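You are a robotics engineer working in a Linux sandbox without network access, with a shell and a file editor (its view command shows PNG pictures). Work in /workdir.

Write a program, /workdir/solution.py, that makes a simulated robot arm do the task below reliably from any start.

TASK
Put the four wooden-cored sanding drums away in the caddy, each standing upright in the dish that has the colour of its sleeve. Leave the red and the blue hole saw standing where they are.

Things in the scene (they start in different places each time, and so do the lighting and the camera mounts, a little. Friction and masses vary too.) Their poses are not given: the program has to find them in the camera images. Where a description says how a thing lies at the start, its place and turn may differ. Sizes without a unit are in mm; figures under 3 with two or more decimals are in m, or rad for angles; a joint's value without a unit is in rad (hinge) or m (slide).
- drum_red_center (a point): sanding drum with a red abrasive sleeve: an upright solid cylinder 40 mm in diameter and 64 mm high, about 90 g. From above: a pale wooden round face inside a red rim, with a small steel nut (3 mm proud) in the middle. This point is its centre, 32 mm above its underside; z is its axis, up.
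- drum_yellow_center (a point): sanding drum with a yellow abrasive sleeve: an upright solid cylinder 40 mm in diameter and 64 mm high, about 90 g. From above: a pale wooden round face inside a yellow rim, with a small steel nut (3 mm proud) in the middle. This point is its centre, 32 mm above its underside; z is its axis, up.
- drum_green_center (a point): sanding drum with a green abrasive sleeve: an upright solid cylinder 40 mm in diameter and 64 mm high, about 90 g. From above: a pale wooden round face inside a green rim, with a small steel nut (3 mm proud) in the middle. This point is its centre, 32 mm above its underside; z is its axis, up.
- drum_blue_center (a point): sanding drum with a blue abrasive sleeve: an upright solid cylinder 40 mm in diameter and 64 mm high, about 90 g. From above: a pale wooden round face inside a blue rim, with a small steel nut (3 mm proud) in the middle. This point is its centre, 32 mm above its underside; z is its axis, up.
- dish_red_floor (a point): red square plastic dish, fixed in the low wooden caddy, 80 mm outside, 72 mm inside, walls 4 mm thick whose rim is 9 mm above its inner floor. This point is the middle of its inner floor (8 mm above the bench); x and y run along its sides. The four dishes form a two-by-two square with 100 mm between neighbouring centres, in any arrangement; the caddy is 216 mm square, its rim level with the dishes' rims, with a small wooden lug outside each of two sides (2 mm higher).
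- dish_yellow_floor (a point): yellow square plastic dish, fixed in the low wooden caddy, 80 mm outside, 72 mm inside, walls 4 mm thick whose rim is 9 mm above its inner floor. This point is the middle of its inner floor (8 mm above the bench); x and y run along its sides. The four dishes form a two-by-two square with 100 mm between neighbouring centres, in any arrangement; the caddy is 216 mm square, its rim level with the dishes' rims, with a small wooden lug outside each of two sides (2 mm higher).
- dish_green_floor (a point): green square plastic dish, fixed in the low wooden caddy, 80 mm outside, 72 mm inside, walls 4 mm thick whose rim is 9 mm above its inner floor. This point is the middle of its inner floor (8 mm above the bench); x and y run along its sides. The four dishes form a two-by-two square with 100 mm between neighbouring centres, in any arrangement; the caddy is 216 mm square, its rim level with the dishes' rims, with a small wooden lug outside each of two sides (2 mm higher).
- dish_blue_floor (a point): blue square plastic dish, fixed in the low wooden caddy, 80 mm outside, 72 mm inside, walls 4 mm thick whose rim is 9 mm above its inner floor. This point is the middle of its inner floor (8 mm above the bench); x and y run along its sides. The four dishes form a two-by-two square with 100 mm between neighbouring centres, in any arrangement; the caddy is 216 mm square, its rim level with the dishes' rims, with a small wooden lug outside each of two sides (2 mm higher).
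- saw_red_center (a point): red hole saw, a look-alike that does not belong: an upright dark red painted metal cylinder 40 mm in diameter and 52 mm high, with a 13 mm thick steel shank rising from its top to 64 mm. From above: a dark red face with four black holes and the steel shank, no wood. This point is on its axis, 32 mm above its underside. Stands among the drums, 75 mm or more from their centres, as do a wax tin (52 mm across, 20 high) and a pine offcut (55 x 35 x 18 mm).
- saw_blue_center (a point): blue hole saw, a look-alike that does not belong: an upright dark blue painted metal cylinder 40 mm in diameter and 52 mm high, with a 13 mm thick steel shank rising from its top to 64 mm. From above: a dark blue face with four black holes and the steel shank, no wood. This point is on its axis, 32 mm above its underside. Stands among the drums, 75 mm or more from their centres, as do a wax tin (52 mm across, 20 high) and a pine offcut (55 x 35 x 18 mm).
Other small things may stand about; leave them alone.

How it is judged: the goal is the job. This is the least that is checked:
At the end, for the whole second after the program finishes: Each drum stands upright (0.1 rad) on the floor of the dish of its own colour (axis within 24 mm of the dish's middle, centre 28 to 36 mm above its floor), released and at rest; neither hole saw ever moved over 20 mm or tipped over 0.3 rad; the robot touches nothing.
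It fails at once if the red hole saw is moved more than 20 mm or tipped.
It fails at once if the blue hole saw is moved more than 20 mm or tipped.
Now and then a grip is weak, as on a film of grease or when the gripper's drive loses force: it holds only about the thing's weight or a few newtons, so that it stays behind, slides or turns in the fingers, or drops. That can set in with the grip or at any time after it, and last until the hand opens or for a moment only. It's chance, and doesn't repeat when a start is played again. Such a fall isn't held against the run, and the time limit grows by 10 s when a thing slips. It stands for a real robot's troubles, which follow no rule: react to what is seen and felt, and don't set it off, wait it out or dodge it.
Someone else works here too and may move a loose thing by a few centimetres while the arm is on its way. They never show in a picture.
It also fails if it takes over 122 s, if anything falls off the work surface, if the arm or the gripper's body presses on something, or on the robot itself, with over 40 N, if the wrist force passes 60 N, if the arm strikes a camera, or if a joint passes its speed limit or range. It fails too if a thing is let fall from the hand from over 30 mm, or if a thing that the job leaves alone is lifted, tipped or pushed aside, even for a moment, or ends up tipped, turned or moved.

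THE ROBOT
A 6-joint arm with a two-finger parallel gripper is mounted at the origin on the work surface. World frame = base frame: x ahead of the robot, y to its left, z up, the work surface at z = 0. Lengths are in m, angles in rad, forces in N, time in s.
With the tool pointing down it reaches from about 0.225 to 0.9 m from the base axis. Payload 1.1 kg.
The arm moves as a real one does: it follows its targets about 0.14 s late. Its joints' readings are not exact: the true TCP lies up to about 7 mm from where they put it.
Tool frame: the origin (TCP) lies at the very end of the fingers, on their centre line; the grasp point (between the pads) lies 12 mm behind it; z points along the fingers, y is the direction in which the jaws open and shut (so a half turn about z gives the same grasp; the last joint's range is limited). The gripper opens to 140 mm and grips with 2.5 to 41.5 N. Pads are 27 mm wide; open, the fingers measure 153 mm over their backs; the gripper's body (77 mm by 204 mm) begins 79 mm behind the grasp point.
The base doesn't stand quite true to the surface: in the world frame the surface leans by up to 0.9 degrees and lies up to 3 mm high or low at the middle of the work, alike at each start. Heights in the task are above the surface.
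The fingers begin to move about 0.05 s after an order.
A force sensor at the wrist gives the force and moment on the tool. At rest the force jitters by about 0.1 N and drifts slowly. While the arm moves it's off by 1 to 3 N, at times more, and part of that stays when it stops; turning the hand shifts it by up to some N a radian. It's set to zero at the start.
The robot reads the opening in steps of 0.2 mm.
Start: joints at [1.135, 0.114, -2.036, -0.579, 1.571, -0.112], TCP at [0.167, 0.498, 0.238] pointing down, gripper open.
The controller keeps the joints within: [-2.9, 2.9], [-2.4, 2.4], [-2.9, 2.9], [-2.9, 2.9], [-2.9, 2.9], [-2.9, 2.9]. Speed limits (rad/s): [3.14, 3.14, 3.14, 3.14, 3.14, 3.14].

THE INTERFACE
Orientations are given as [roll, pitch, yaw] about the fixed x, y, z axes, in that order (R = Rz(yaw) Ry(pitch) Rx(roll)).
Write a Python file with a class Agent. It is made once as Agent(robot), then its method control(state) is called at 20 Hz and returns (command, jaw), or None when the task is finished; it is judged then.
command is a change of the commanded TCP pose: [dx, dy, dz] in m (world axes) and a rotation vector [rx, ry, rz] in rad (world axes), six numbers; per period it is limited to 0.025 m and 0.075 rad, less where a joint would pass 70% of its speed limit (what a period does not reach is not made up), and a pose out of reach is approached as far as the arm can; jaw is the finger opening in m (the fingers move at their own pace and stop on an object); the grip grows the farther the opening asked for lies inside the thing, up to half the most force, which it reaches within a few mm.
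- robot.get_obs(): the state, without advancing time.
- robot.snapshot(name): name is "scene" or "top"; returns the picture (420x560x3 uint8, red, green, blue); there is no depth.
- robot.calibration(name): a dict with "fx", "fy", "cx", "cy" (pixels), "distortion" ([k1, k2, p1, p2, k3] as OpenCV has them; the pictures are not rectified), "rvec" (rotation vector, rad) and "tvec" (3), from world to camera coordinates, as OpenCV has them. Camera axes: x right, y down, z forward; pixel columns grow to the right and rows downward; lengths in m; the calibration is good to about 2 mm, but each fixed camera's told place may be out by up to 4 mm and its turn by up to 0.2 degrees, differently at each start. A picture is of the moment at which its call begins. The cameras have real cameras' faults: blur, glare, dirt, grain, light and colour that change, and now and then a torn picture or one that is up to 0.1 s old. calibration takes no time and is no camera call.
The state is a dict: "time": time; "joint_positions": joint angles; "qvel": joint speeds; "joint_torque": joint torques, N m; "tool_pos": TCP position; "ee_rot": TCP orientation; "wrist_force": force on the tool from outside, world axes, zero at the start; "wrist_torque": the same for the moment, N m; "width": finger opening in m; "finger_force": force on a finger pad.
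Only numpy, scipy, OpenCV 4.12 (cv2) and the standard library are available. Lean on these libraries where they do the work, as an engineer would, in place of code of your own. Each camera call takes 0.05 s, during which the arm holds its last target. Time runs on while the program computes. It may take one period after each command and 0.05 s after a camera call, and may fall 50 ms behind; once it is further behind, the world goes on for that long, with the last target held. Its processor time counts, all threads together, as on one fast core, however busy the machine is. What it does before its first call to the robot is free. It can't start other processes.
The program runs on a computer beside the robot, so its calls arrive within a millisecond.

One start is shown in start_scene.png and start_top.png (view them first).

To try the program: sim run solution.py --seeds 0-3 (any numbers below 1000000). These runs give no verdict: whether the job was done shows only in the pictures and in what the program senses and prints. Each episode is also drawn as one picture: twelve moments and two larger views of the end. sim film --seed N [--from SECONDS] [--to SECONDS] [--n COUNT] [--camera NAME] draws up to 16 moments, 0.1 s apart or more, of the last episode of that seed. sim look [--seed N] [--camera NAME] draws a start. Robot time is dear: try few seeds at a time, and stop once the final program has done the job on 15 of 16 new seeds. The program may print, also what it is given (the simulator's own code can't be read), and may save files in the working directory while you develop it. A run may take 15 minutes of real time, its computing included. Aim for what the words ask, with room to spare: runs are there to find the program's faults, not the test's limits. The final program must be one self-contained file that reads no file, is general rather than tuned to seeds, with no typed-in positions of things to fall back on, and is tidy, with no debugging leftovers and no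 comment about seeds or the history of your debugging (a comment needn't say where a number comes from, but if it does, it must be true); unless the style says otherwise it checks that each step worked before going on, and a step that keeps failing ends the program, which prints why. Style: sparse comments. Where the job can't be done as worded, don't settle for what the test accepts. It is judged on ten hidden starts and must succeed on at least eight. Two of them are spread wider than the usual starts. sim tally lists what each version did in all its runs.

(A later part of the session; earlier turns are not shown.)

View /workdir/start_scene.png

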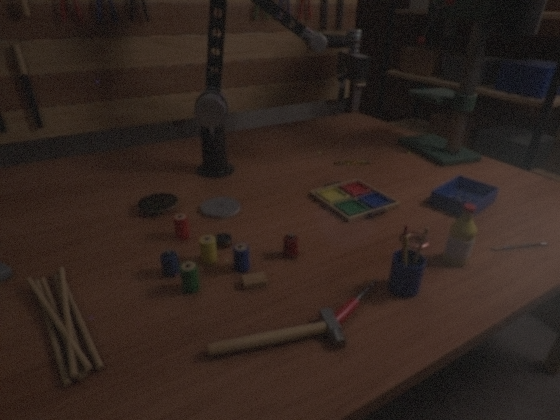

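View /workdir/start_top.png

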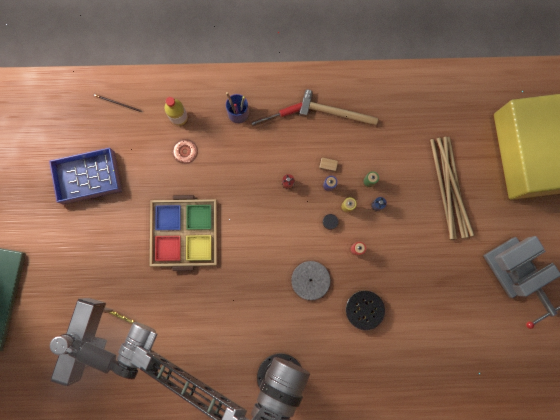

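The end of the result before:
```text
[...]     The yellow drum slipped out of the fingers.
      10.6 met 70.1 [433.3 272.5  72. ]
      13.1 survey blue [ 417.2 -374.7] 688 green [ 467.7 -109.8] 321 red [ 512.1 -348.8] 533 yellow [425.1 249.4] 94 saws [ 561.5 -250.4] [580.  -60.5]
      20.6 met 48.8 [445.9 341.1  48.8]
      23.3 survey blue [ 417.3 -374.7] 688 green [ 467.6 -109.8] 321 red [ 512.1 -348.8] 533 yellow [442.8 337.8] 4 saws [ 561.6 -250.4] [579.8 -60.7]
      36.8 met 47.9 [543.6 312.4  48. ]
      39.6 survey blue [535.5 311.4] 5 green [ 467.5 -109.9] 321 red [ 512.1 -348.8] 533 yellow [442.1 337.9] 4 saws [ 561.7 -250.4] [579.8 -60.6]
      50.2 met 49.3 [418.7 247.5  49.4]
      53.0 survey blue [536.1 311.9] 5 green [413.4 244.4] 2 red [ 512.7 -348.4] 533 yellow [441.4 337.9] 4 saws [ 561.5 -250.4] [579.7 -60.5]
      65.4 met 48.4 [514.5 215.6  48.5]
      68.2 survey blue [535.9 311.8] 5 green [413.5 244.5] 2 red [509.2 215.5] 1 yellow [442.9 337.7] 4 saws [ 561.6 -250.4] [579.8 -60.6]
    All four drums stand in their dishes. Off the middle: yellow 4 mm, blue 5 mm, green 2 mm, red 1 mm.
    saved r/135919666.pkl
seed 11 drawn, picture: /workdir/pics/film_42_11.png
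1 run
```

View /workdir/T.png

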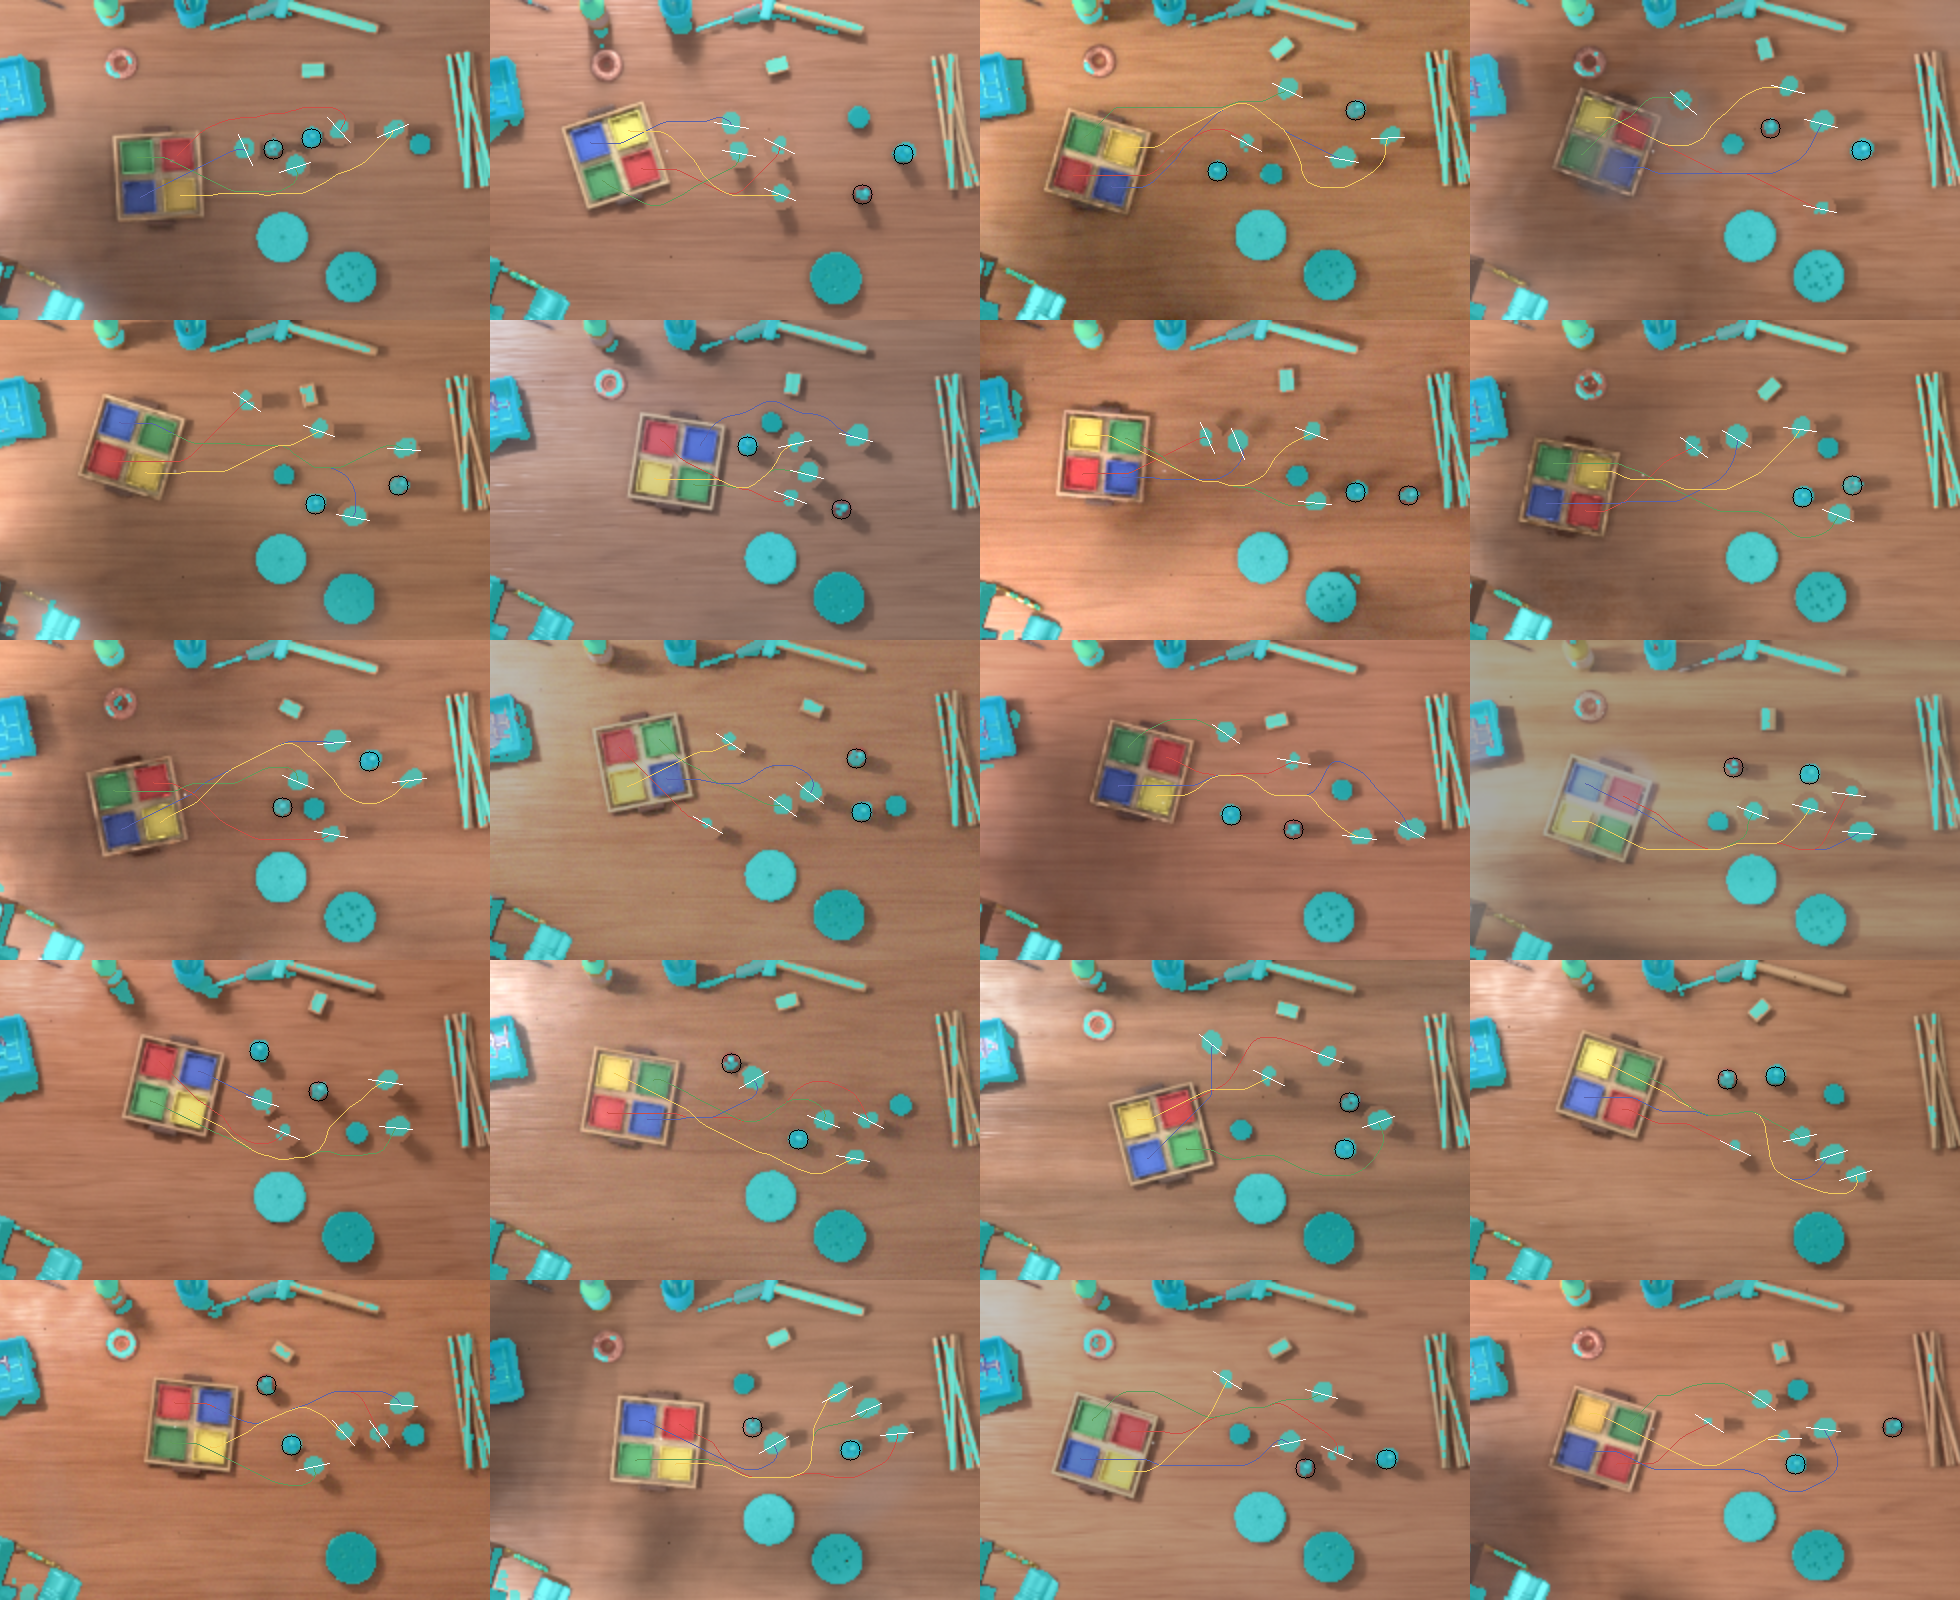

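```bash
cd /workdir; cat solution.py | head -420; python -m pyflakes solution.py; awk 'length>120{print FILENAME": "FNR" "length}' solution.py; wc -l solution.py
```

```bash
cd /workdir; sed -n '421,$p' solution.py
```

```text
"""Put the four sanding drums upright into the caddy dishes of their own colour."""
import itertools

import cv2
import numpy as np
from scipy import fft, ndimage, optimize, signal, sparse
from scipy.sparse.csgraph import dijkstra
from scipy.spatial.transform import Rotation

cv2.setNumThreads(1)

RADIUS, HEIGHT, SAW_HEIGHT = 0.020, 0.064, 0.052
DISH_FLOOR, DISH_RIM, DISH_PITCH = 0.008, 0.017, 0.100
UP = np.array([0.0, 0.0, 1.0])

PERIOD, TURN_SPEED, ACCELERATION = 0.05, 1.2, 1.0
OPEN, SQUEEZE = 0.078, 0.032
GRASP = 0.040  # fingertips above a held drum's underside
HOVER = 0.105  # fingertips above the floor before going down
CARRY = 0.029  # underside of a carried drum above the bench: low, so that a dropped one stays upright
PASSING = 0.062  # least distance between the axes of a carried drum and a standing thing
LEAN = np.pi / 6  # the hand's tilt when it takes a fallen drum
TRIES = 6

# Rough colours: matching is by normalised correlation, so only the contrasts count.
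SLEEVE = {"red": (205, 78, 70), "yellow": (245, 205, 92), "green": (95, 155, 90), "blue": (88, 98, 172)}
SAW_PAINT = {"red": (145, 68, 65), "blue": (76, 86, 120)}
WOOD, NUT, SHANK, BENCH = (232, 188, 150), (100, 90, 92), (160, 152, 155), (145, 100, 78)
SIDE_SHADE = 0.7


def lift(xy, z):
    return np.array([xy[0], xy[1], z])


def unit(angle):
    return np.array([np.cos(angle), np.sin(angle)])


def distance_to(xy, things):
    distance = np.ones(xy.shape[:-1])
    for thing in things:
        distance = np.minimum(distance, np.hypot(xy[..., 0] - thing[0], xy[..., 1] - thing[1]))
    return distance


def pointing_down(yaw, tilt=0.0):
    """The hand's orientation, tilted about the direction in which the jaws move."""
    return Rotation.from_euler("xyz", [np.pi, 0, yaw]) * Rotation.from_euler("y", tilt)


class Failure(Exception):
    """The job cannot be finished."""


class Camera:
    def __init__(self, robot, name, blur, features):
        cal = robot.calibration(name)
        self.robot, self.name, self.blur, self.features = robot, name, blur, features
        self.matrix = np.array([[cal["fx"], 0, cal["cx"]], [0, cal["fy"], cal["cy"]], [0, 0, 1]])
        self.distortion, self.rvec, self.tvec = (np.array(cal[k], float) for k in ("distortion", "rvec", "tvec"))
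        self.rotation = cv2.Rodrigues(self.rvec)[0]
        self.position = -self.rotation.T @ self.tvec

    def picture(self, frames):
        """Median of several frames, which removes grain and torn pictures."""
        shots = [self.robot.snapshot(self.name).astype(np.float32) for _ in range(frames)]
        return np.median([shot * (128 / shot.mean()) for shot in shots], axis=0).astype(np.float32)

    def project(self, points):
        points = np.asarray(points, float)
        pixels = cv2.projectPoints(points.reshape(-1, 3), self.rvec, self.tvec, self.matrix, self.distortion)[0]
        return pixels.reshape(*points.shape[:-1], 2)

    def on_plane(self, pixel, z):
        ray = cv2.undistortPoints(np.array([[pixel]], float), self.matrix, self.distortion).ravel()
        ray = self.rotation.T @ np.append(ray, 1)
        return (self.position + ray * (z - self.position[2]) / ray[2])[:2]


def circle(centre, axis, radius):
    first = np.cross(axis, [1.0, 0, 0] if abs(axis[2]) > 0.5 else UP)
    first /= np.linalg.norm(first)
    angles = np.linspace(0, 2 * np.pi, 24, endpoint=False)[:, None]
    return centre + radius * (np.cos(angles) * first + np.sin(angles) * np.cross(axis, first))


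def cylinder(face, axis, radius, length):
    return np.vstack([circle(face, axis, radius), circle(face - length * axis, axis, radius)])


def drum_model(colour, face, axis=UP, face_shows=True):
    """Convex parts, back to front, of a drum with the given centre of its wooden face."""
    shade = 1.0 if axis[2] > 0.5 else 0.8 * SIDE_SHADE
    parts = [(cylinder(face, axis, RADIUS, HEIGHT), np.multiply(SLEEVE[colour], SIDE_SHADE)),
             (circle(face, axis, RADIUS), np.multiply(SLEEVE[colour], shade)),
             (circle(face, axis, 0.015), np.multiply(WOOD, shade)),
             (cylinder(face + 0.003 * axis, axis, 0.005, 0.003), np.multiply(NUT, shade))]
    return parts if face_shows else parts[:1]


def saw_model(colour, tip):
    face = tip - (HEIGHT - SAW_HEIGHT) * UP
    return [(cylinder(face, UP, RADIUS, SAW_HEIGHT), np.multiply(SAW_PAINT[colour], SIDE_SHADE)),
            (circle(face, UP, RADIUS), SAW_PAINT[colour]),
            (cylinder(tip, UP, 0.0065, HEIGHT - SAW_HEIGHT), SHANK)]


def render(camera, model, margin):
    """Template, mask and image corner of a model as the camera would see it."""
    fine = 4
    outlines = [camera.project(points) for points, _ in model]
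    corner = np.floor(np.vstack(outlines).min(0)).astype(int) - 3
    width, height = np.ceil(np.vstack(outlines).max(0)).astype(int) + 4 - corner
    canvas = np.full((height * fine, width * fine, 4), (*BENCH, 0), np.uint8)
    for outline, (_, colour) in zip(outlines, model):
        hull = cv2.convexHull(np.round(((outline - corner + 0.5) * fine - 0.5) * 16).astype(np.int32))
        cv2.fillConvexPoly(canvas, hull, (*map(float, colour), 255), shift=4)
    canvas = cv2.resize(canvas.astype(np.float32), (width, height), interpolation=cv2.INTER_AREA)
    mask = cv2.dilate((canvas[..., 3] > 160).astype(np.uint8), cv2.getStructuringElement(
        cv2.MORPH_ELLIPSE, (2 * margin + 1,) * 2))
    return cv2.GaussianBlur(canvas[..., :3], (0, 0), camera.blur), mask, corner


def correlate(image, templates, mask):
    """Normalised correlation, indexed by the template's corner (much faster than cv2.matchTemplate)."""
    size = [fft.next_fast_len(n, real=True) for n in image.shape[:2]]

    def forward(planes):
        return fft.rfft2(np.ascontiguousarray(planes, np.float32), size)

    def back(spectrum):
        return fft.irfft2(spectrum, size)[..., :image.shape[0], :image.shape[1]]

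    planes = np.stack([plane - plane.mean() for plane in cv2.split(image)])
    spectra, window, area = forward(planes), forward(mask).conj(), float(mask.sum())
    energy = back(forward((planes ** 2).sum(0)) * window) - (back(spectra * window) ** 2).sum(0) / area
    spread = np.sqrt(np.maximum(energy, 0) + 4 * area)
    results = []
    for template in templates:
        kernel = (template - template[mask > 0].mean(0)).transpose(2, 0, 1) * mask
        results.append(back((spectra * forward(kernel / np.linalg.norm(kernel)).conj()).sum(0)) / spread)
    return results


def opponent(rgb):
    """Brightness, red-green and yellow-blue. Brightness counts less, as it changes with the light."""
    return cv2.transform(rgb, np.array([[0.15, 0.15, 0.15], [1, -1, 0], [0.4, 0.4, -0.8]]))


def hues(rgb):
    """Opponent colours that hardly change with shading, for the grainy side camera."""
    rgb = cv2.GaussianBlur(rgb, (0, 0), 0.7)
    planes = opponent(rgb)
    planes[..., 0] *= 0.45
    planes[..., 1:] *= 350 / (rgb.sum(-1, keepdims=True) + 40)
    return planes


def crop(image, corner, size):
    return cv2.getRectSubPix(image, tuple(map(int, size)), tuple(corner + (size - 1) / 2))


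def match(camera, image, model, reach, margin=1, earlier=None):
    """Best score and pixel shift, within `reach`, of a model, or of what an earlier picture shows in its place."""
    template, mask, corner = render(camera, model, margin)
    size = np.array(mask.shape[::-1])
    if earlier is not None:
        template = crop(earlier, corner, size)
    window = crop(image, corner - reach, size + 2 * reach)
    scores = correlate(camera.features(window), [camera.features(template)], mask)[0][:2 * reach + 1, :2 * reach + 1]
    row, col = np.unravel_index(scores.argmax(), scores.shape)
    shift = np.array([col, row], float) - reach
    scores = np.pad(scores, 1, mode="reflect")
    for k, (before, best, after) in enumerate((scores[row + 1, col:col + 3], scores[row:row + 3, col + 1])):
        shift[k] += (after - before) / (2 * (2 * best - before - after) + 1e-9)
    return float(scores.max()), shift


def nut_contrast(image, pixel):
    """How much darker the middle of a face is than the wood around it, in the top picture."""
    patch = crop(image, pixel - 5, np.array([11, 11])).sum(-1)
    radius = np.hypot(*(np.indices(patch.shape) - 5))
    return 1 - np.percentile(patch[radius < 1.6], 25) / (np.percentile(patch[(radius > 2.8) & (radius < 4.3)], 20) + 1)


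def peaks(scores, count, spacing):
    rows, cols = np.nonzero(scores == ndimage.maximum_filter(scores, spacing))
    best = np.argsort(-scores[rows, cols])[:count]
    return np.column_stack([cols[best], rows[best]])


class Grid:
    """The part of the bench within the arm's reach, in square cells."""
    STEP = 0.005
    ORIGIN = np.array([0.10, -0.70])
    SHAPE = (160, 280)
    XY = ORIGIN + STEP * np.stack(np.indices(SHAPE), -1)

    @classmethod
    def cell(cls, xy):
        index = np.round((np.asarray(xy) - cls.ORIGIN) / cls.STEP).astype(int)
        return tuple(np.moveaxis(np.clip(index, 0, np.array(cls.SHAPE) - 1), -1, 0))

    @classmethod
    def distance(cls, mask):
        return ndimage.distance_transform_edt(~mask) * cls.STEP

    @classmethod
    def cheapest_path(cls, cost, start, goal):
        index = np.arange(cost.size).reshape(cls.SHAPE)
        steps = np.array([(0, 1), (1, 0), (1, 1), (1, -1), (1, 2), (2, 1), (1, -2), (2, -1)])
        tails = np.tile(index[2:-2, 2:-2].ravel(), (len(steps), 1))
        heads = tails + (steps @ (cls.SHAPE[1], 1))[:, None]
        weights = (cost.ravel()[tails] + cost.ravel()[heads]) * np.hypot(*steps.T)[:, None]
        graph = sparse.csr_matrix((weights.ravel(), (tails.ravel(), heads.ravel())), (cost.size,) * 2)
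        previous = dijkstra(graph, False, index[cls.cell(goal)], return_predecessors=True)[1]
        nodes = [index[cls.cell(start)]]
        while previous[nodes[-1]] >= 0:
            nodes.append(previous[nodes[-1]])
        path = np.vstack([start, cls.XY.reshape(-1, 2)[nodes[1:-1]], goal])
        return np.vstack([start, ndimage.gaussian_filter1d(path, 1.2, 0, mode="nearest"), goal])


def chroma(rgb):
    rgb = np.asarray(rgb, np.float32)
    return 255 * rgb / (rgb.sum(-1, keepdims=True) + 15)


def square_distance(xy, centre, angle):
    """Distance from the centre in the maximum norm of a turned square."""
    offset = xy - centre
    return np.maximum(abs(offset @ unit(angle)), abs(offset @ unit(angle + np.pi / 2)))


def dish_offsets(angle):
    return [DISH_PITCH / np.sqrt(2) * unit(angle + np.pi / 4 + k * np.pi / 2) for k in range(4)]


def find_caddy(plan_view):
    """Score, centre, turn and dish centres by colour, from the picture mapped onto the grid."""
    image = chroma(plan_view)
    local = Grid.STEP * (np.stack(np.indices((23, 23)), -1) - 11)
    best = (-np.inf,)
    for angle in np.arange(0, np.pi / 2 - 0.01, np.pi / 20):
        distance = square_distance(local, 0, angle)
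        inside = np.clip((0.040 - distance) / Grid.STEP + 0.5, 0, 1)[..., None].astype(np.float32)
        templates = [inside * chroma(rgb) + (1 - inside) * chroma(BENCH) for rgb in SLEEVE.values()]
        shifts = [11 - np.round(offset / Grid.STEP).astype(int) for offset in dish_offsets(angle)]
        fits = {colour: [np.roll(scores, shift, (0, 1)) for shift in shifts]
                for colour, scores in zip(SLEEVE, correlate(image, templates, np.ones((23, 23))))}
        for order in itertools.permutations(SLEEVE):
            total = sum(fits[colour][k] for k, colour in enumerate(order)) / 4
            if total.max() > best[0]:
                best = (total.max(), Grid.XY[np.unravel_index(total.argmax(), Grid.SHAPE)], angle, order)
    score, centre, angle, order = best
    near = square_distance(Grid.XY, centre, angle) < 0.105
    points, values = Grid.XY[near], image[near]

    def misfit(pose):
        cover = [np.clip((0.040 - square_distance(points, pose[:2] + offset, pose[2])) / 0.007 + 0.5, 0, 1)
                 for offset in dish_offsets(pose[2])]
        basis = np.column_stack(cover + [np.ones(len(points)), points - centre])
        return (values - basis @ np.linalg.lstsq(basis, values, rcond=None)[0]).ravel()

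    pose = optimize.least_squares(misfit, [*centre, angle], x_scale=[1, 1, 10], max_nfev=20).x
    return score, pose[:2], pose[2], {c: pose[:2] + o for c, o in zip(order, dish_offsets(pose[2]))}


def bare_bench(plan_view):
    return cv2.medianBlur(np.clip(plan_view * 0.7, 0, 255).astype(np.uint8), 41).astype(np.float32) / 0.7


def find_clutter(plan_view):
    """Cells that look like something other than bare bench or a shadow on it."""
    view, bench = cv2.GaussianBlur(plan_view, (0, 0), 0.8), bare_bench(plan_view)
    brightness = (view.sum(-1) + 1) / (bench.sum(-1) + 1)
    tint = np.linalg.norm(chroma(view) - chroma(bench), axis=-1)
    return ndimage.binary_opening((tint > 12) | (brightness > 1.22) | (brightness < 0.55), np.ones((2, 2)))


def find_lying(plan_view, empty_view, sleeve, searched):
    """Score, centre and heading of the drum-sized patch that has most clearly turned to the sleeve's colour."""
    view = plan_view * np.median((empty_view + 1) / (plan_view + 1), axis=(0, 1))
    change = (np.linalg.norm(chroma(view) - chroma(empty_view), axis=-1)
              + 60 * abs(np.log((view.sum(-1) + 1) / (empty_view.sum(-1) + 1))))
    contrast = np.linalg.norm(chroma(sleeve) - chroma(np.median(empty_view, axis=(0, 1))))
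    alike = np.clip(2 - 2.5 * np.linalg.norm(chroma(view) - chroma(sleeve), axis=-1) / contrast, 0, 1)
    new = alike * np.clip(change / 15, 0, 1)
    local = Grid.STEP * (np.stack(np.indices((19, 19)), -1) - 9)
    best = (-np.inf,)
    for angle in np.arange(0, np.pi, np.pi / 24):
        depth = np.minimum(HEIGHT / 2 - abs(local @ unit(angle)), RADIUS - abs(local @ unit(angle + np.pi / 2)))
        inside = np.clip(depth / Grid.STEP + 0.5, 0, 1)
        around = np.clip(depth / Grid.STEP + 2.5, 0, 1) - inside
        scores = searched * (signal.fftconvolve(0.3 * alike + 0.7 * new, inside / inside.sum(), "same")
                             - 0.35 * signal.fftconvolve(new, around / around.sum(), "same"))
        if scores.max() > best[0]:
            best = scores.max(), Grid.XY[np.unravel_index(scores.argmax(), Grid.SHAPE)], angle
    return best


class World:
    """What the cameras know. Places are as the top camera sees them."""
    PLAN_HEIGHT = 0.014

    def __init__(self, robot, lookout):
        bearing = np.arctan2(Grid.XY[..., 1], Grid.XY[..., 0])
        self.in_sight = (bearing < np.arctan2(lookout[1], lookout[0]) - 0.3) & (np.linalg.norm(Grid.XY, axis=-1) > 0.25)
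        self.top, self.side = Camera(robot, "top", 0.7, opponent), Camera(robot, "scene", 1.1, hues)
        plane = np.dstack([Grid.XY, np.full(Grid.SHAPE, self.PLAN_HEIGHT)])
        self.plan_pixels = self.top.project(plane).astype(np.float32)
        self.dishes, self.drums, self.saws, self.lying = {}, {}, {}, {}
        self.caddy_centre = self.caddy_angle = self.empty_view = self.side_view = self.clutter = None
        self.side_error = np.zeros(2)  # where the side camera puts things, less the top one
        self.strays = []  # places to which drums seem to have been moved since the last survey
        self.least_scores = {}  # below these a drum is not standing; set from its first sighting
        self.last_upright, self.known_nuts = {}, {}

    def in_caddy(self, xy, margin=0.0):
        return square_distance(xy, self.caddy_centre, self.caddy_angle) < 0.108 + margin

    def floor(self, xy):
        return DISH_FLOOR if self.in_caddy(xy) else 0.0

    def from_dish(self, xy, colour):
        return square_distance(xy, self.dishes[colour], self.caddy_angle)

    def facing(self, xy):
        """The hand's yaw at which the side camera looks through between the fingers."""
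        return np.arctan2(*(self.side.position[:2] - xy)[::-1])

    def survey(self, frames=3):
        """Find everything anew. The arm must be out of the way."""
        top, side = self.top.picture(frames), self.side.picture(frames)
        plan_view = cv2.remap(top, self.plan_pixels, None, cv2.INTER_LINEAR)
        if not self.dishes:
            score, self.caddy_centre, self.caddy_angle, dishes = find_caddy(plan_view)
            if score < 0.5:
                return
            self.dishes = dishes
        self.clutter = find_clutter(plan_view) & ~self.in_caddy(Grid.XY, 0.03)
        self.drums, self.lying, self.strays, self.side_view = {}, {}, [], side
        saws, side_errors = {}, []
        for score, colour, xy, side_error in self.candidates(top, side, drum_model, SLEEVE, 0):
            if (score > self.least_scores.get(colour, 0.45) and colour not in self.drums
                    and distance_to(xy, self.drums.values()) > 0.03):
                self.drums[colour] = xy
                side_errors.append(side_error)
                self.least_scores.setdefault(colour, np.clip(score - 0.2, 0.45, 0.6))
        self.last_upright.update(self.drums)
        if self.empty_view is None:
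            if not self.drums:
                return
            self.side_error = np.median(side_errors, axis=0)
            taken = distance_to(Grid.XY, self.drums.values()) < 0.04
            self.empty_view = np.where(taken[..., None], bare_bench(plan_view), plan_view)
        for colour in SLEEVE:
            if colour not in self.drums:
                self.seek_lying(colour, plan_view, side)
        drums = [*self.drums.values(), *(centre for centre, _ in self.lying.values())]
        for score, colour, xy, _ in self.candidates(top, side, saw_model, SAW_PAINT, 1):
            if (score > 0.45 and colour not in saws and not self.in_caddy(xy)
                    and distance_to(xy, [*drums, *saws.values()]) > 0.033):
                saws[colour] = xy
        self.saws.update(saws)

    def candidates(self, top, side, model, colours, margin):
        """Score, colour, place and the side camera's error for likely upright cylinders, best first."""
        low = np.maximum(self.plan_pixels.min((0, 1)), 0).astype(int)
        high = self.plan_pixels.max((0, 1)).astype(int)
        below = lift(self.top.position, HEIGHT)
        templates, masks, corners = zip(*(render(self.top, model(colour, below), margin) for colour in colours))
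        maps = correlate(opponent(top[low[1]:high[1], low[0]:high[0]]), map(opponent, templates), masks[0])
        found = []
        for colour, scores in zip(colours, maps):
            for peak in peaks(scores[:-len(masks[0]), :-len(masks[0])], 4, 9):
                pixel = low + peak + self.top.project(below) - corners[0]
                z = HEIGHT + self.floor(self.top.on_plane(pixel, HEIGHT))
                top_score, xy = self.locate(self.top, top, model, colour, lift(self.top.on_plane(pixel, z), z), 2)
                side_score, side_xy = self.locate(self.side, side, model, colour, lift(xy + self.side_error, z), 6)
                score = 0.45 * scores[peak[1], peak[0]] + 0.3 * top_score + 0.25 * side_score
                if model is drum_model:
                    score -= 2 * max(0, 0.1 - nut_contrast(top, self.top.project(lift(xy, z))))
                found.append((score, colour, xy, side_xy - xy))
        return sorted(found, key=lambda candidate: -candidate[0])

    def locate(self, camera, image, model, colour, face, reach):
        margin = 0 if camera is self.top and self.in_caddy(face[:2]) else 1
        score, shift = match(camera, image, model(colour, face), reach, margin)
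        return score, camera.on_plane(camera.project(face) + shift, face[2])

    def seek_lying(self, colour, plan_view, side):
        """Note the centre of a fallen drum and the direction in which its nut points."""
        sleeve = np.median(self.empty_view[self.from_dish(Grid.XY, colour) < 0.03], axis=0)
        score, xy, angle = find_lying(plan_view, self.empty_view, sleeve, self.in_sight)
        if score < 0.38:
            return
        z = RADIUS + 1.5 * self.floor(xy)
        xy = self.top.on_plane(self.top.project(lift(xy, self.PLAN_HEIGHT)), z)

        def likeness(nut):
            if colour in self.known_nuts:
                return nut @ self.known_nuts[colour]
            face = lift(xy + self.side_error + nut * HEIGHT / 2, z)
            shows = nut @ (self.side.position - face)[:2] > 0
            fell_that_way = np.clip(nut @ (xy - self.last_upright.get(colour, xy)) / 0.025, -1, 1)
            return match(self.side, side, drum_model(colour, face, lift(nut, 0), shows), 4, 2)[0] + 0.1 * fell_that_way

        self.lying[colour] = xy, max(unit(angle), -unit(angle), key=likeness)

    def recheck(self, colour):
        """Where the side camera now sees a standing drum, or None. Notes other drums that have moved."""
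        image, result = self.side.picture(3), None
        for other, xy in self.drums.items():
            face = lift(xy + self.side_error, HEIGHT + self.floor(xy))
            score, shift = match(self.side, image, drum_model(other, face), 18, 2, self.side_view)
            seen = self.side.on_plane(self.side.project(face) + shift, face[2]) - self.side_error
            if other == colour:
                result = seen if score > 0.45 else None
solution.py: 433 122
solution.py: 459 122
857 solution.py
```

```text
            elif score > 0.87 and distance_to(seen, self.obstacles(colour)) > 0.012:
                self.strays.append(seen)
        return result

    def sag(self, colour, face):
        """How far below `face` the side camera sees the face of a held drum."""
        face = face + lift(self.side_error, 0)
        _, shift = match(self.side, self.side.picture(1), drum_model(colour, face), 9, 2)
        return 0.01 * shift[1] / (self.side.project(face - 0.01 * UP) - self.side.project(face))[1]

    def face_is_up(self, colour, face):
        image, face = self.side.picture(4), face + lift(self.side_error, 0)
        wooden, plain = (match(self.side, image, drum_model(colour, face, UP, shows), 6, 2)[0] for shows in (True, False))
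        return wooden > plain

    def obstacles(self, colour):
        """The axes of the saws and of the drums other than this one."""
        places = [xy for c, xy in self.drums.items() if c != colour] + [*self.saws.values(), *self.strays]
        places += [xy + end * nut for c, (xy, nut) in self.lying.items() if c != colour for end in (-0.018, 0.018)]
        return places

    def clutter_distance(self, known):
        """Distance of each cell from the nearest thing that is not at one of the known places."""
        return Grid.distance(self.clutter & (distance_to(Grid.XY, known) > 0.042))

    def best_yaw(self, colour, xy):
        """The yaw that keeps the open fingers and the gripper's body clear of other things."""
        others = self.obstacles(colour)
        clutter = self.clutter_distance([*others, xy])
        fingers = np.array([(x, side * (OPEN / 2 + 0.007)) for x in (-0.0135, 0, 0.0135) for side in (-1, 1)])
        body = np.array([(x, y) for x in (-0.04, 0, 0.04) for y in (-0.102, 0.102)])

        def merit(turn):
            yaw = self.facing(xy) + turn
            axes = np.array([unit(yaw), unit(yaw + np.pi / 2)])
            tips, ends = xy + fingers @ axes, xy + body @ axes
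            outer = ends[np.linalg.norm(ends, axis=1) > np.linalg.norm(xy)]
            return (min(distance_to(tips, others).min() - RADIUS, 0.032) - 0.005 * abs(turn)
                    + 0.3 * min(clutter[Grid.cell(tips)].min(), 0.012) + 0.2 * min(clutter[Grid.cell(outer)].min(), 0.03))

        return self.facing(xy) + max(np.linspace(-np.pi / 2, np.pi / 2, 37), key=merit)

    def route(self, colour):
        """A way to its dish for a drum carried low, and whether it clears all that stands."""
        start, others = self.drums[colour], self.obstacles(colour)
        distance, reach = distance_to(Grid.XY, others), np.linalg.norm(Grid.XY, axis=-1)
        cells = np.column_stack(Grid.cell([start, *others, *self.dishes.values()])[::-1]).astype(np.int32)
        outside = Grid.distance(cv2.fillConvexPoly(np.zeros(Grid.SHAPE), cv2.convexHull(cells), 1) > 0)
        clutter = self.clutter_distance([*others, start])
        cost = (1 + 6 * np.clip((0.105 - distance) / 0.04, 0, None) ** 2 + 500 * (distance < PASSING + 0.003)
                + 4 * np.clip((0.05 - clutter) / 0.025, 0, 2) + 60 * (clutter < 0.03)
                + self.in_caddy(Grid.XY, 0.035) + 6 * np.clip((outside - 0.05) / 0.03, 0, None) ** 2
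                + 2000 * np.clip(np.maximum(0.28 - reach, reach - 0.72), 0, None))
        path = Grid.cheapest_path(cost, start, self.dishes[colour])
        gaps, clutter_gaps = distance_to(path, others), clutter[Grid.cell(path)]
        return path, (len(self.saws) == len(SAW_PAINT) and gaps.min() > np.clip(gaps[0] - 0.002, 0.052, PASSING)
                      and clutter_gaps.min() > min(0.024, clutter_gaps[0] - 0.003))

    def standing_room(self, colour, xy, yaw, sign):
        """A free spot near `xy`, and a yaw, at which a steeply tilted hand can stand a drum up."""
        others = self.obstacles(colour)
        room = np.minimum(distance_to(Grid.XY, others) - RADIUS, self.clutter_distance([*others, xy]))
        spots = Grid.XY[::3, ::3].reshape(-1, 2)
        reach = np.linalg.norm(spots, axis=1)
        spots = spots[(reach > 0.38) & (reach < 0.62) & ~self.in_caddy(spots, 0.06)]
        options = []
        for turn in (-np.pi / 2, np.pi / 2):
            yaws = np.arctan2(spots[:, 1], spots[:, 0]) + turn
            back, across = -sign * unit(yaws).T, unit(yaws + np.pi / 2).T
            body = np.min([room[Grid.cell(spots + b * back + a * across)]
                           for b in (0.07, 0.11, 0.15, 0.19) for a in np.linspace(-0.1, 0.1, 6)], axis=0)
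            view = self.side.position[:2] - spots
            hides_face = (back * view).sum(1) > 0.3 * np.linalg.norm(view, axis=1)
            merit = (np.minimum(np.minimum(room[Grid.cell(spots)] - 0.04, body), 0.04)
                     - 0.02 * np.linalg.norm(spots - xy, axis=1) - (hides_face | (abs(yaws - yaw) > 3)))
            options.append((merit.max(), spots[merit.argmax()], yaws[merit.argmax()]))
        merit, spot, yaw = max(options, key=lambda option: option[0])
        if merit < 0:
            raise Failure(f"there is no room to stand the {colour} drum up")
        return spot, yaw


class HandEye:
    """Kalman filter for the offset, linear across the bench, from places seen to the arm's readings there."""

    def __init__(self):
        self.mean = np.zeros(6)
        self.covariance = np.diag([0.005] * 2 + [0.012] * 4) ** 2
        self.middle = Grid.XY.mean((0, 1))

    def basis(self, xy):
        return np.hstack([np.eye(2), np.kron(np.eye(2), xy - self.middle)])

    def to_arm(self, xy):
        return xy + self.basis(xy) @ self.mean

    def to_seen(self, xy):
        return xy - self.basis(xy) @ self.mean

    def sighting(self, angle, seen, reading):
        """The equation that says `seen` and `reading` are the same place along the given direction."""
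        return np.append(unit(angle) @ self.basis(seen), unit(angle) @ (reading - seen))

    def learn(self, equation, noise):
        row, value = equation[:-1], equation[-1]
        gain = self.covariance @ row
        variance = row @ gain + noise ** 2
        surprise = value - row @ self.mean
        if surprise ** 2 < 12 * variance:
            self.mean += gain * surprise / variance
            self.covariance -= np.outer(gain, gain) / variance


class Arm:
    """Motions, as generators that yield one command per period."""

    def __init__(self, robot):
        self.jaw = OPEN
        self.sense(robot.get_obs())
        self.target, self.target_rotation = self.position.copy(), self.rotation

    def sense(self, state):
        self.position = np.array(state["tool_pos"])
        self.rotation = Rotation.from_euler("xyz", state["ee_rot"])
        self.force = np.array(state["wrist_force"])
        self.width, self.grip = state["width"], state["finger_force"]

    def holding(self):
        return self.jaw == SQUEEZE and abs(self.width - 2 * RADIUS) < 0.004 and self.grip > 0.2

    def firm(self):
        return self.holding() and self.grip > 12

    def step(self, position, rotation):
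        shift = position - self.target
        turn = (rotation * self.target_rotation.inv()).as_rotvec()
        shift *= min(1, 0.0249 / (np.linalg.norm(shift) + 1e-12))
        turn *= min(1, 0.0749 / (np.linalg.norm(turn) + 1e-12))
        self.target = self.target + shift
        self.target_rotation = Rotation.from_rotvec(turn) * self.target_rotation
        return np.concatenate([shift, turn]), self.jaw

    def wait(self, seconds):
        for _ in range(round(seconds / PERIOD)):
            yield self.step(self.target, self.target_rotation)

    def move(self, path, rotation=None, speed=0.45, stop=None, settle=0.25, turn_speed=TURN_SPEED):
        """Follow waypoints. Returns False if `stop()` ended the motion early."""
        path = np.vstack([self.target, path])
        along = np.append(0, np.cumsum(np.linalg.norm(np.diff(path, axis=0), axis=1)))
        first = self.target_rotation
        turn = np.zeros(3) if rotation is None else (rotation * first.inv()).as_rotvec()
        steps = int(max(along[-1] / speed, np.linalg.norm(turn) / turn_speed) / PERIOD) + 1
        ramp = np.hanning(int(np.clip(speed / ACCELERATION / PERIOD, 1, 10)) + 2)[1:-1]
        rate = np.convolve(np.ones(steps), ramp)
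        for share in np.append(np.cumsum(rate) / rate.sum(), np.ones(round(settle / PERIOD))):
            position = np.array([np.interp(share * along[-1], along, column) for column in path.T])
            yield self.step(position, Rotation.from_rotvec(share * turn) * first)
            if stop and stop():
                return False
        return True

    def swing(self, goal, rotation, **options):
        """Travel about the base, and make up for what the controller has dropped on the way."""
        share = np.linspace(0, 1, 20)[1:, None]
        first, last = (np.array([np.hypot(*p[:2]), np.arctan2(p[1], p[0]), p[2]]) for p in (self.target, goal))
        radius, angle, z = (first + share * (last - first)).T
        yield from self.move(np.column_stack([*(radius * unit(angle)), z]), rotation, settle=0.35, **options)
        for _ in range(3):
            if np.linalg.norm(goal - self.position) < 0.004 and (rotation * self.rotation.inv()).magnitude() < 0.03:
                return
            yield from self.wait(0.3)
            self.target, self.target_rotation = self.position, self.rotation
            yield from self.move(goal, rotation, 0.1, settle=0.35, turn_speed=0.6)
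        raise Failure("the arm does not reach the pose it was sent to")

    def lower(self, z, speed, limit):
        """Go down to z. Returns the height at which something was met on the way, or None."""
        rest = self.force[2]
        if (yield from self.move(lift(self.target, z), speed=speed, stop=lambda: self.force[2] - rest > limit)):
            return None
        met = self.position[2]
        yield self.step(lift(self.target, met + 0.0005), self.target_rotation)
        yield from self.wait(0.2)
        return met

    def set_down(self, z, slow_from=0.007):
        """Lower a held drum that should land with the fingertips at z. Returns where it did, or None."""
        if self.holding() and self.target[2] > z + slow_from:
            yield from self.lower(z + slow_from, 0.05, 4)
        if self.holding():
            return (yield from self.lower(z - 0.007, 0.02, 3))
        return None

    def fingers(self, opening):
        self.jaw = opening
        yield from self.wait(0.15)
        for _ in range(40):
            before = self.width
            yield from self.wait(PERIOD)
            if abs(self.width - before) < 0.0003:
                break

    def let_go(self):
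        yield from self.fingers(OPEN)
        yield from self.move(lift(self.target, max(self.target[2], HOVER + 0.015)), speed=0.15, settle=0)


class CarryWatch:
    """Tells a carrying motion to stop: at once after a drop or a bump, at a free spot if the grip is failing."""

    def __init__(self, agent, colour):
        self.arm, self.world, self.hand_eye, self.colour = agent.arm, agent.world, agent.hand_eye, colour
        self.start = self.world.drums[colour]
        self.clutter = self.world.clutter_distance([self.start])
        self.rest, self.first_sag = self.arm.force, self.sag()
        self.periods = self.low_sightings = 0
        self.trouble = None

    def sag(self):
        x, y, z = self.arm.position
        return self.world.sag(self.colour, lift(self.hand_eye.to_seen(np.array([x, y])), z + HEIGHT - GRASP))

    def free_below(self):
        xy = self.hand_eye.to_seen(self.arm.target[:2])
        return np.linalg.norm(xy - self.start) < 0.005 or (
            self.clutter[Grid.cell(xy)] > 0.04 and not self.world.in_caddy(xy, 0.035))

    def __call__(self):
        if not self.arm.holding():
            self.trouble = "slipped out of the fingers"
            return True
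        self.world.last_upright[self.colour] = self.hand_eye.to_seen(self.arm.position[:2])
        if np.linalg.norm(self.arm.force - self.rest) > 12:
            self.trouble = "bumped into something"
            return True
        self.periods += 1
        if not self.trouble and not self.arm.firm():
            self.trouble = "is only weakly held"
        if not self.trouble and (self.periods % 4 == 0 or self.low_sightings) and self.free_below():
            self.low_sightings = self.low_sightings + 1 if self.sag() - max(self.first_sag, -0.003) > 0.008 else 0
            if self.low_sightings > 1:
                self.trouble = "is sliding in the fingers"
        return bool(self.trouble) and self.free_below()


class Agent:
    def __init__(self, robot):
        self.arm, self.hand_eye = Arm(robot), HandEye()
        self.lookout = self.arm.position.copy()  # the start, from which the arm hides nothing
        self.world = World(robot, self.lookout)
        self.seated = {}  # drums felt to meet their dish's floor, and where they were then seen
        self.doubted = {}  # places at which the side camera has disagreed with a survey
        self.pad_offset = self.release = None
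        self.program = self.run()

    def control(self, state):
        self.arm.sense(state)
        try:
            return next(self.program, None)
        except Failure as failure:
            print(f"Stopped: {failure}.")
            return None

    def run(self):
        arm, world = self.arm, self.world
        yield from self.look()
        for xy in world.drums.values():
            for turn, noise in ((0, 0.020), (np.pi / 2, 0.010)):
                self.hand_eye.learn(self.hand_eye.sighting(world.facing(xy) + turn, xy, xy + world.side_error), noise)
        tries = dict.fromkeys(SLEEVE, 0)
        while len(self.seated) < len(SLEEVE):
            colour = self.choose()
            tries[colour] += 1
            if tries[colour] > TRIES:
                raise Failure(f"the {colour} drum is not in its dish after {TRIES} tries")
            yield from self.stand_up(colour) if colour in world.lying else self.put_away(colour)
            yield from arm.let_go()
            yield from arm.swing(self.lookout, pointing_down(world.facing(self.lookout[:2]) + 1))
            yield from self.look()
            self.review()
        misses = ", ".join(f"{c} {1000 * world.from_dish(xy, c):.0f} mm" for c, xy in self.seated.items())
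        print(f"All four drums stand in their dishes. Off the middle: {misses}.")

    def look(self):
        world = self.world
        for frames in (3, 5, 7):
            world.survey(frames)
            if len(world.drums) + len(world.lying) == len(SLEEVE) and len(world.saws) == len(SAW_PAINT):
                return
            yield from self.arm.wait(0.3)
        if not world.dishes:
            raise Failure("the caddy cannot be found")

    def review(self):
        """Confirm the last placement, learn from it, and reopen the case of any drum that has shifted."""
        world, hand_eye = self.world, self.hand_eye
        self.seated = {c: xy for c, xy in self.seated.items()
                       if c in world.drums and np.linalg.norm(world.drums[c] - xy) < 0.005}
        if self.release and self.release[0] in world.drums:
            colour, reading, yaw = self.release
            xy = world.drums[colour]
            hand_eye.learn(hand_eye.sighting(yaw + np.pi / 2, xy, reading), 0.002)
            hand_eye.learn(hand_eye.sighting(yaw, xy, reading) - self.pad_offset, 0.002)
            if world.from_dish(xy, colour) < 0.014:
                self.seated[colour] = xy
        self.release = None

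    def choose(self):
        """Fallen drums first, then those for the far dishes, while the way to them is free."""
        world = self.world
        if world.lying:
            return next(iter(world.lying))
        todo = [c for c in world.drums if c not in self.seated]
        if not todo:
            raise Failure("cannot find the drum coloured " + " or ".join(c for c in SLEEVE if c not in world.drums))
        source = np.mean([world.drums[c] for c in todo], axis=0)
        todo = [c for c in todo if distance_to(world.dishes[c], world.obstacles(c)) > PASSING]
        if not todo:
            raise Failure("the remaining dishes are blocked")
        todo.sort(key=lambda c: -np.linalg.norm(world.dishes[c] - source))
        return next((c for c in todo if world.route(c)[1]), todo[0])

    def put_away(self, colour):
        """Take a standing drum to its dish. One that had to be set back down is gripped anew."""
        arm, world = self.arm, self.world
        for _ in range(3):
            if not (yield from self.pick(colour)):
                return
            watch = CarryWatch(self, colour)
            yaw = world.best_yaw(colour, world.dishes[colour])
            arrived = yield from self.carry(colour, yaw, watch)
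            if watch.trouble:
                print(f"The {colour} drum {watch.trouble}.")
            if arrived:
                yield from self.place(colour, yaw)
                return
            yield from arm.wait(0.15)
            xy = self.hand_eye.to_seen(arm.target[:2])
            yield from arm.set_down(GRASP + world.floor(xy))
            if not arm.holding() or np.linalg.norm(xy - world.drums[colour]) > 0.005:
                return
            yield from arm.let_go()

    def pick(self, colour):
        arm, world = self.arm, self.world
        xy = world.drums[colour]
        yaw = world.best_yaw(colour, xy)
        yield from arm.swing(lift(self.hand_eye.to_arm(xy), HOVER + world.floor(xy)), pointing_down(yaw))
        if self.disturbed(colour):
            return False
        if (yield from arm.lower(GRASP + world.floor(xy), 0.05, 5)) is not None:
            print(f"The fingers met something on the way down to the {colour} drum.")
            return False
        if self.disturbed(colour):
            return False
        yield from arm.fingers(SQUEEZE)
        if not arm.holding():
            print(f"The fingers closed without the {colour} drum between them.")
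            return False
        self.pad_offset = self.hand_eye.sighting(yaw, xy, arm.position[:2])
        seen = world.recheck(colour)
        if seen is not None and abs(yaw - world.facing(xy)) < 0.5 and not world.in_caddy(xy):
            self.hand_eye.learn(self.hand_eye.sighting(yaw + np.pi / 2, seen, arm.position[:2]), 0.0025)
        return True

    def disturbed(self, colour):
        """Whether the drum or a neighbour seems moved. A fresh survey that finds it unmoved overrules this."""
        world = self.world
        xy, seen = world.drums[colour], world.recheck(colour)
        unmoved = seen is not None and np.linalg.norm(seen - xy) < 0.009 and distance_to(xy, world.strays) > 0.08
        if unmoved or (colour in self.doubted and np.linalg.norm(self.doubted[colour] - xy) < 0.003):
            return False
        print(f"The {colour} drum or its neighbour seems to have moved; looking again.")
        self.doubted[colour] = xy
        return True

    def carry(self, colour, yaw, watch):
        """Returns whether the drum has arrived above its dish."""
        arm, world = self.arm, self.world
        path, clear = world.route(colour)
        z = GRASP + (CARRY if clear else HEIGHT + DISH_FLOOR + 0.015)
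        if not (yield from arm.move(lift(arm.target, z), speed=0.08, stop=watch, settle=0)):
            return False
        if not clear or distance_to(path[0], world.obstacles(colour)) > PASSING:
            if not (yield from arm.move(arm.target, pointing_down(world.facing(path[0])), 0.18, watch, 0)):
                return False
        path = [lift(self.hand_eye.to_arm(xy), z) for xy in path]
        return (yield from arm.move(path, pointing_down(yaw), 0.18, watch))

    def place(self, colour, yaw):
        arm, expected = self.arm, GRASP + DISH_FLOOR
        met = yield from arm.set_down(expected, DISH_RIM - DISH_FLOOR + 0.005)
        if met is not None and abs(met - expected) < 0.005 and arm.holding():
            self.release = colour, arm.position[:2], yaw
        else:
            print(f"The {colour} drum was not felt to meet the floor of its dish.")

    def stand_up(self, colour):
        """Grip a fallen drum with the hand leaning over its nut, turn it a quarter and leave it on the bench."""
        arm, world = self.arm, self.world
        print(f"The {colour} drum has fallen over; standing it up.")
        xy, nut = world.lying[colour]
        sign, azimuth = np.copysign(1, nut @ xy), np.arctan2(xy[1], xy[0])
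        yaw = azimuth + np.arcsin(sign * nut @ unit(azimuth + np.pi / 2))
        spot, spot_yaw = world.standing_room(colour, xy, yaw, sign)
        low, high = RADIUS - 0.006 + world.floor(xy), HOVER + 0.015
        arm.jaw = OPEN - 0.01
        yield from arm.swing(lift(self.hand_eye.to_arm(xy), high), pointing_down(yaw, -sign * LEAN), turn_speed=0.9)
        met = yield from arm.lower(low + 0.03, 0.05, 5)
        if met is None:
            met = yield from arm.lower(low, 0.03, 4)
        if met is not None:
            if met > low + 0.012:
                print(f"The fingers met something on the way down to the {colour} drum.")
                return
            yield from arm.move(lift(arm.target, met + 0.002), speed=0.05)
        low = arm.target[2]
        yield from arm.fingers(SQUEEZE)
        if not (yield from arm.move(lift(arm.target, high), speed=0.1, stop=lambda: not arm.firm(), settle=0)):
            print(f"The {colour} drum is not firmly held.")
            yield from arm.set_down(low)
            return
        above, level = lift(self.hand_eye.to_arm(spot), high), pointing_down(spot_yaw, -sign * LEAN)
        yield from arm.swing(above, level, speed=0.3, turn_speed=0.9)
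        yield from arm.swing(lift(above, 0.07), pointing_down(spot_yaw, sign * (np.pi / 2 - LEAN)), turn_speed=0.8)
        certain = world.known_nuts.pop(colour, None) is not None
        world.last_upright[colour] = spot
        if arm.holding() and (certain or world.face_is_up(colour, lift(spot, 0.07 + HEIGHT / 2))):
            yield from arm.set_down(HEIGHT / 2)
        elif arm.holding():
            print(f"The {colour} drum is upside down; laying it back to take it from the other end.")
            world.known_nuts[colour] = -sign * unit(spot_yaw)
            yield from arm.swing(arm.target, level, turn_speed=0.8)
            yield from arm.set_down(RADIUS - 0.006)
        yield from arm.let_go()
        yield from arm.move(lift(arm.target, 0.16), pointing_down(spot_yaw), settle=0, turn_speed=0.9)
```

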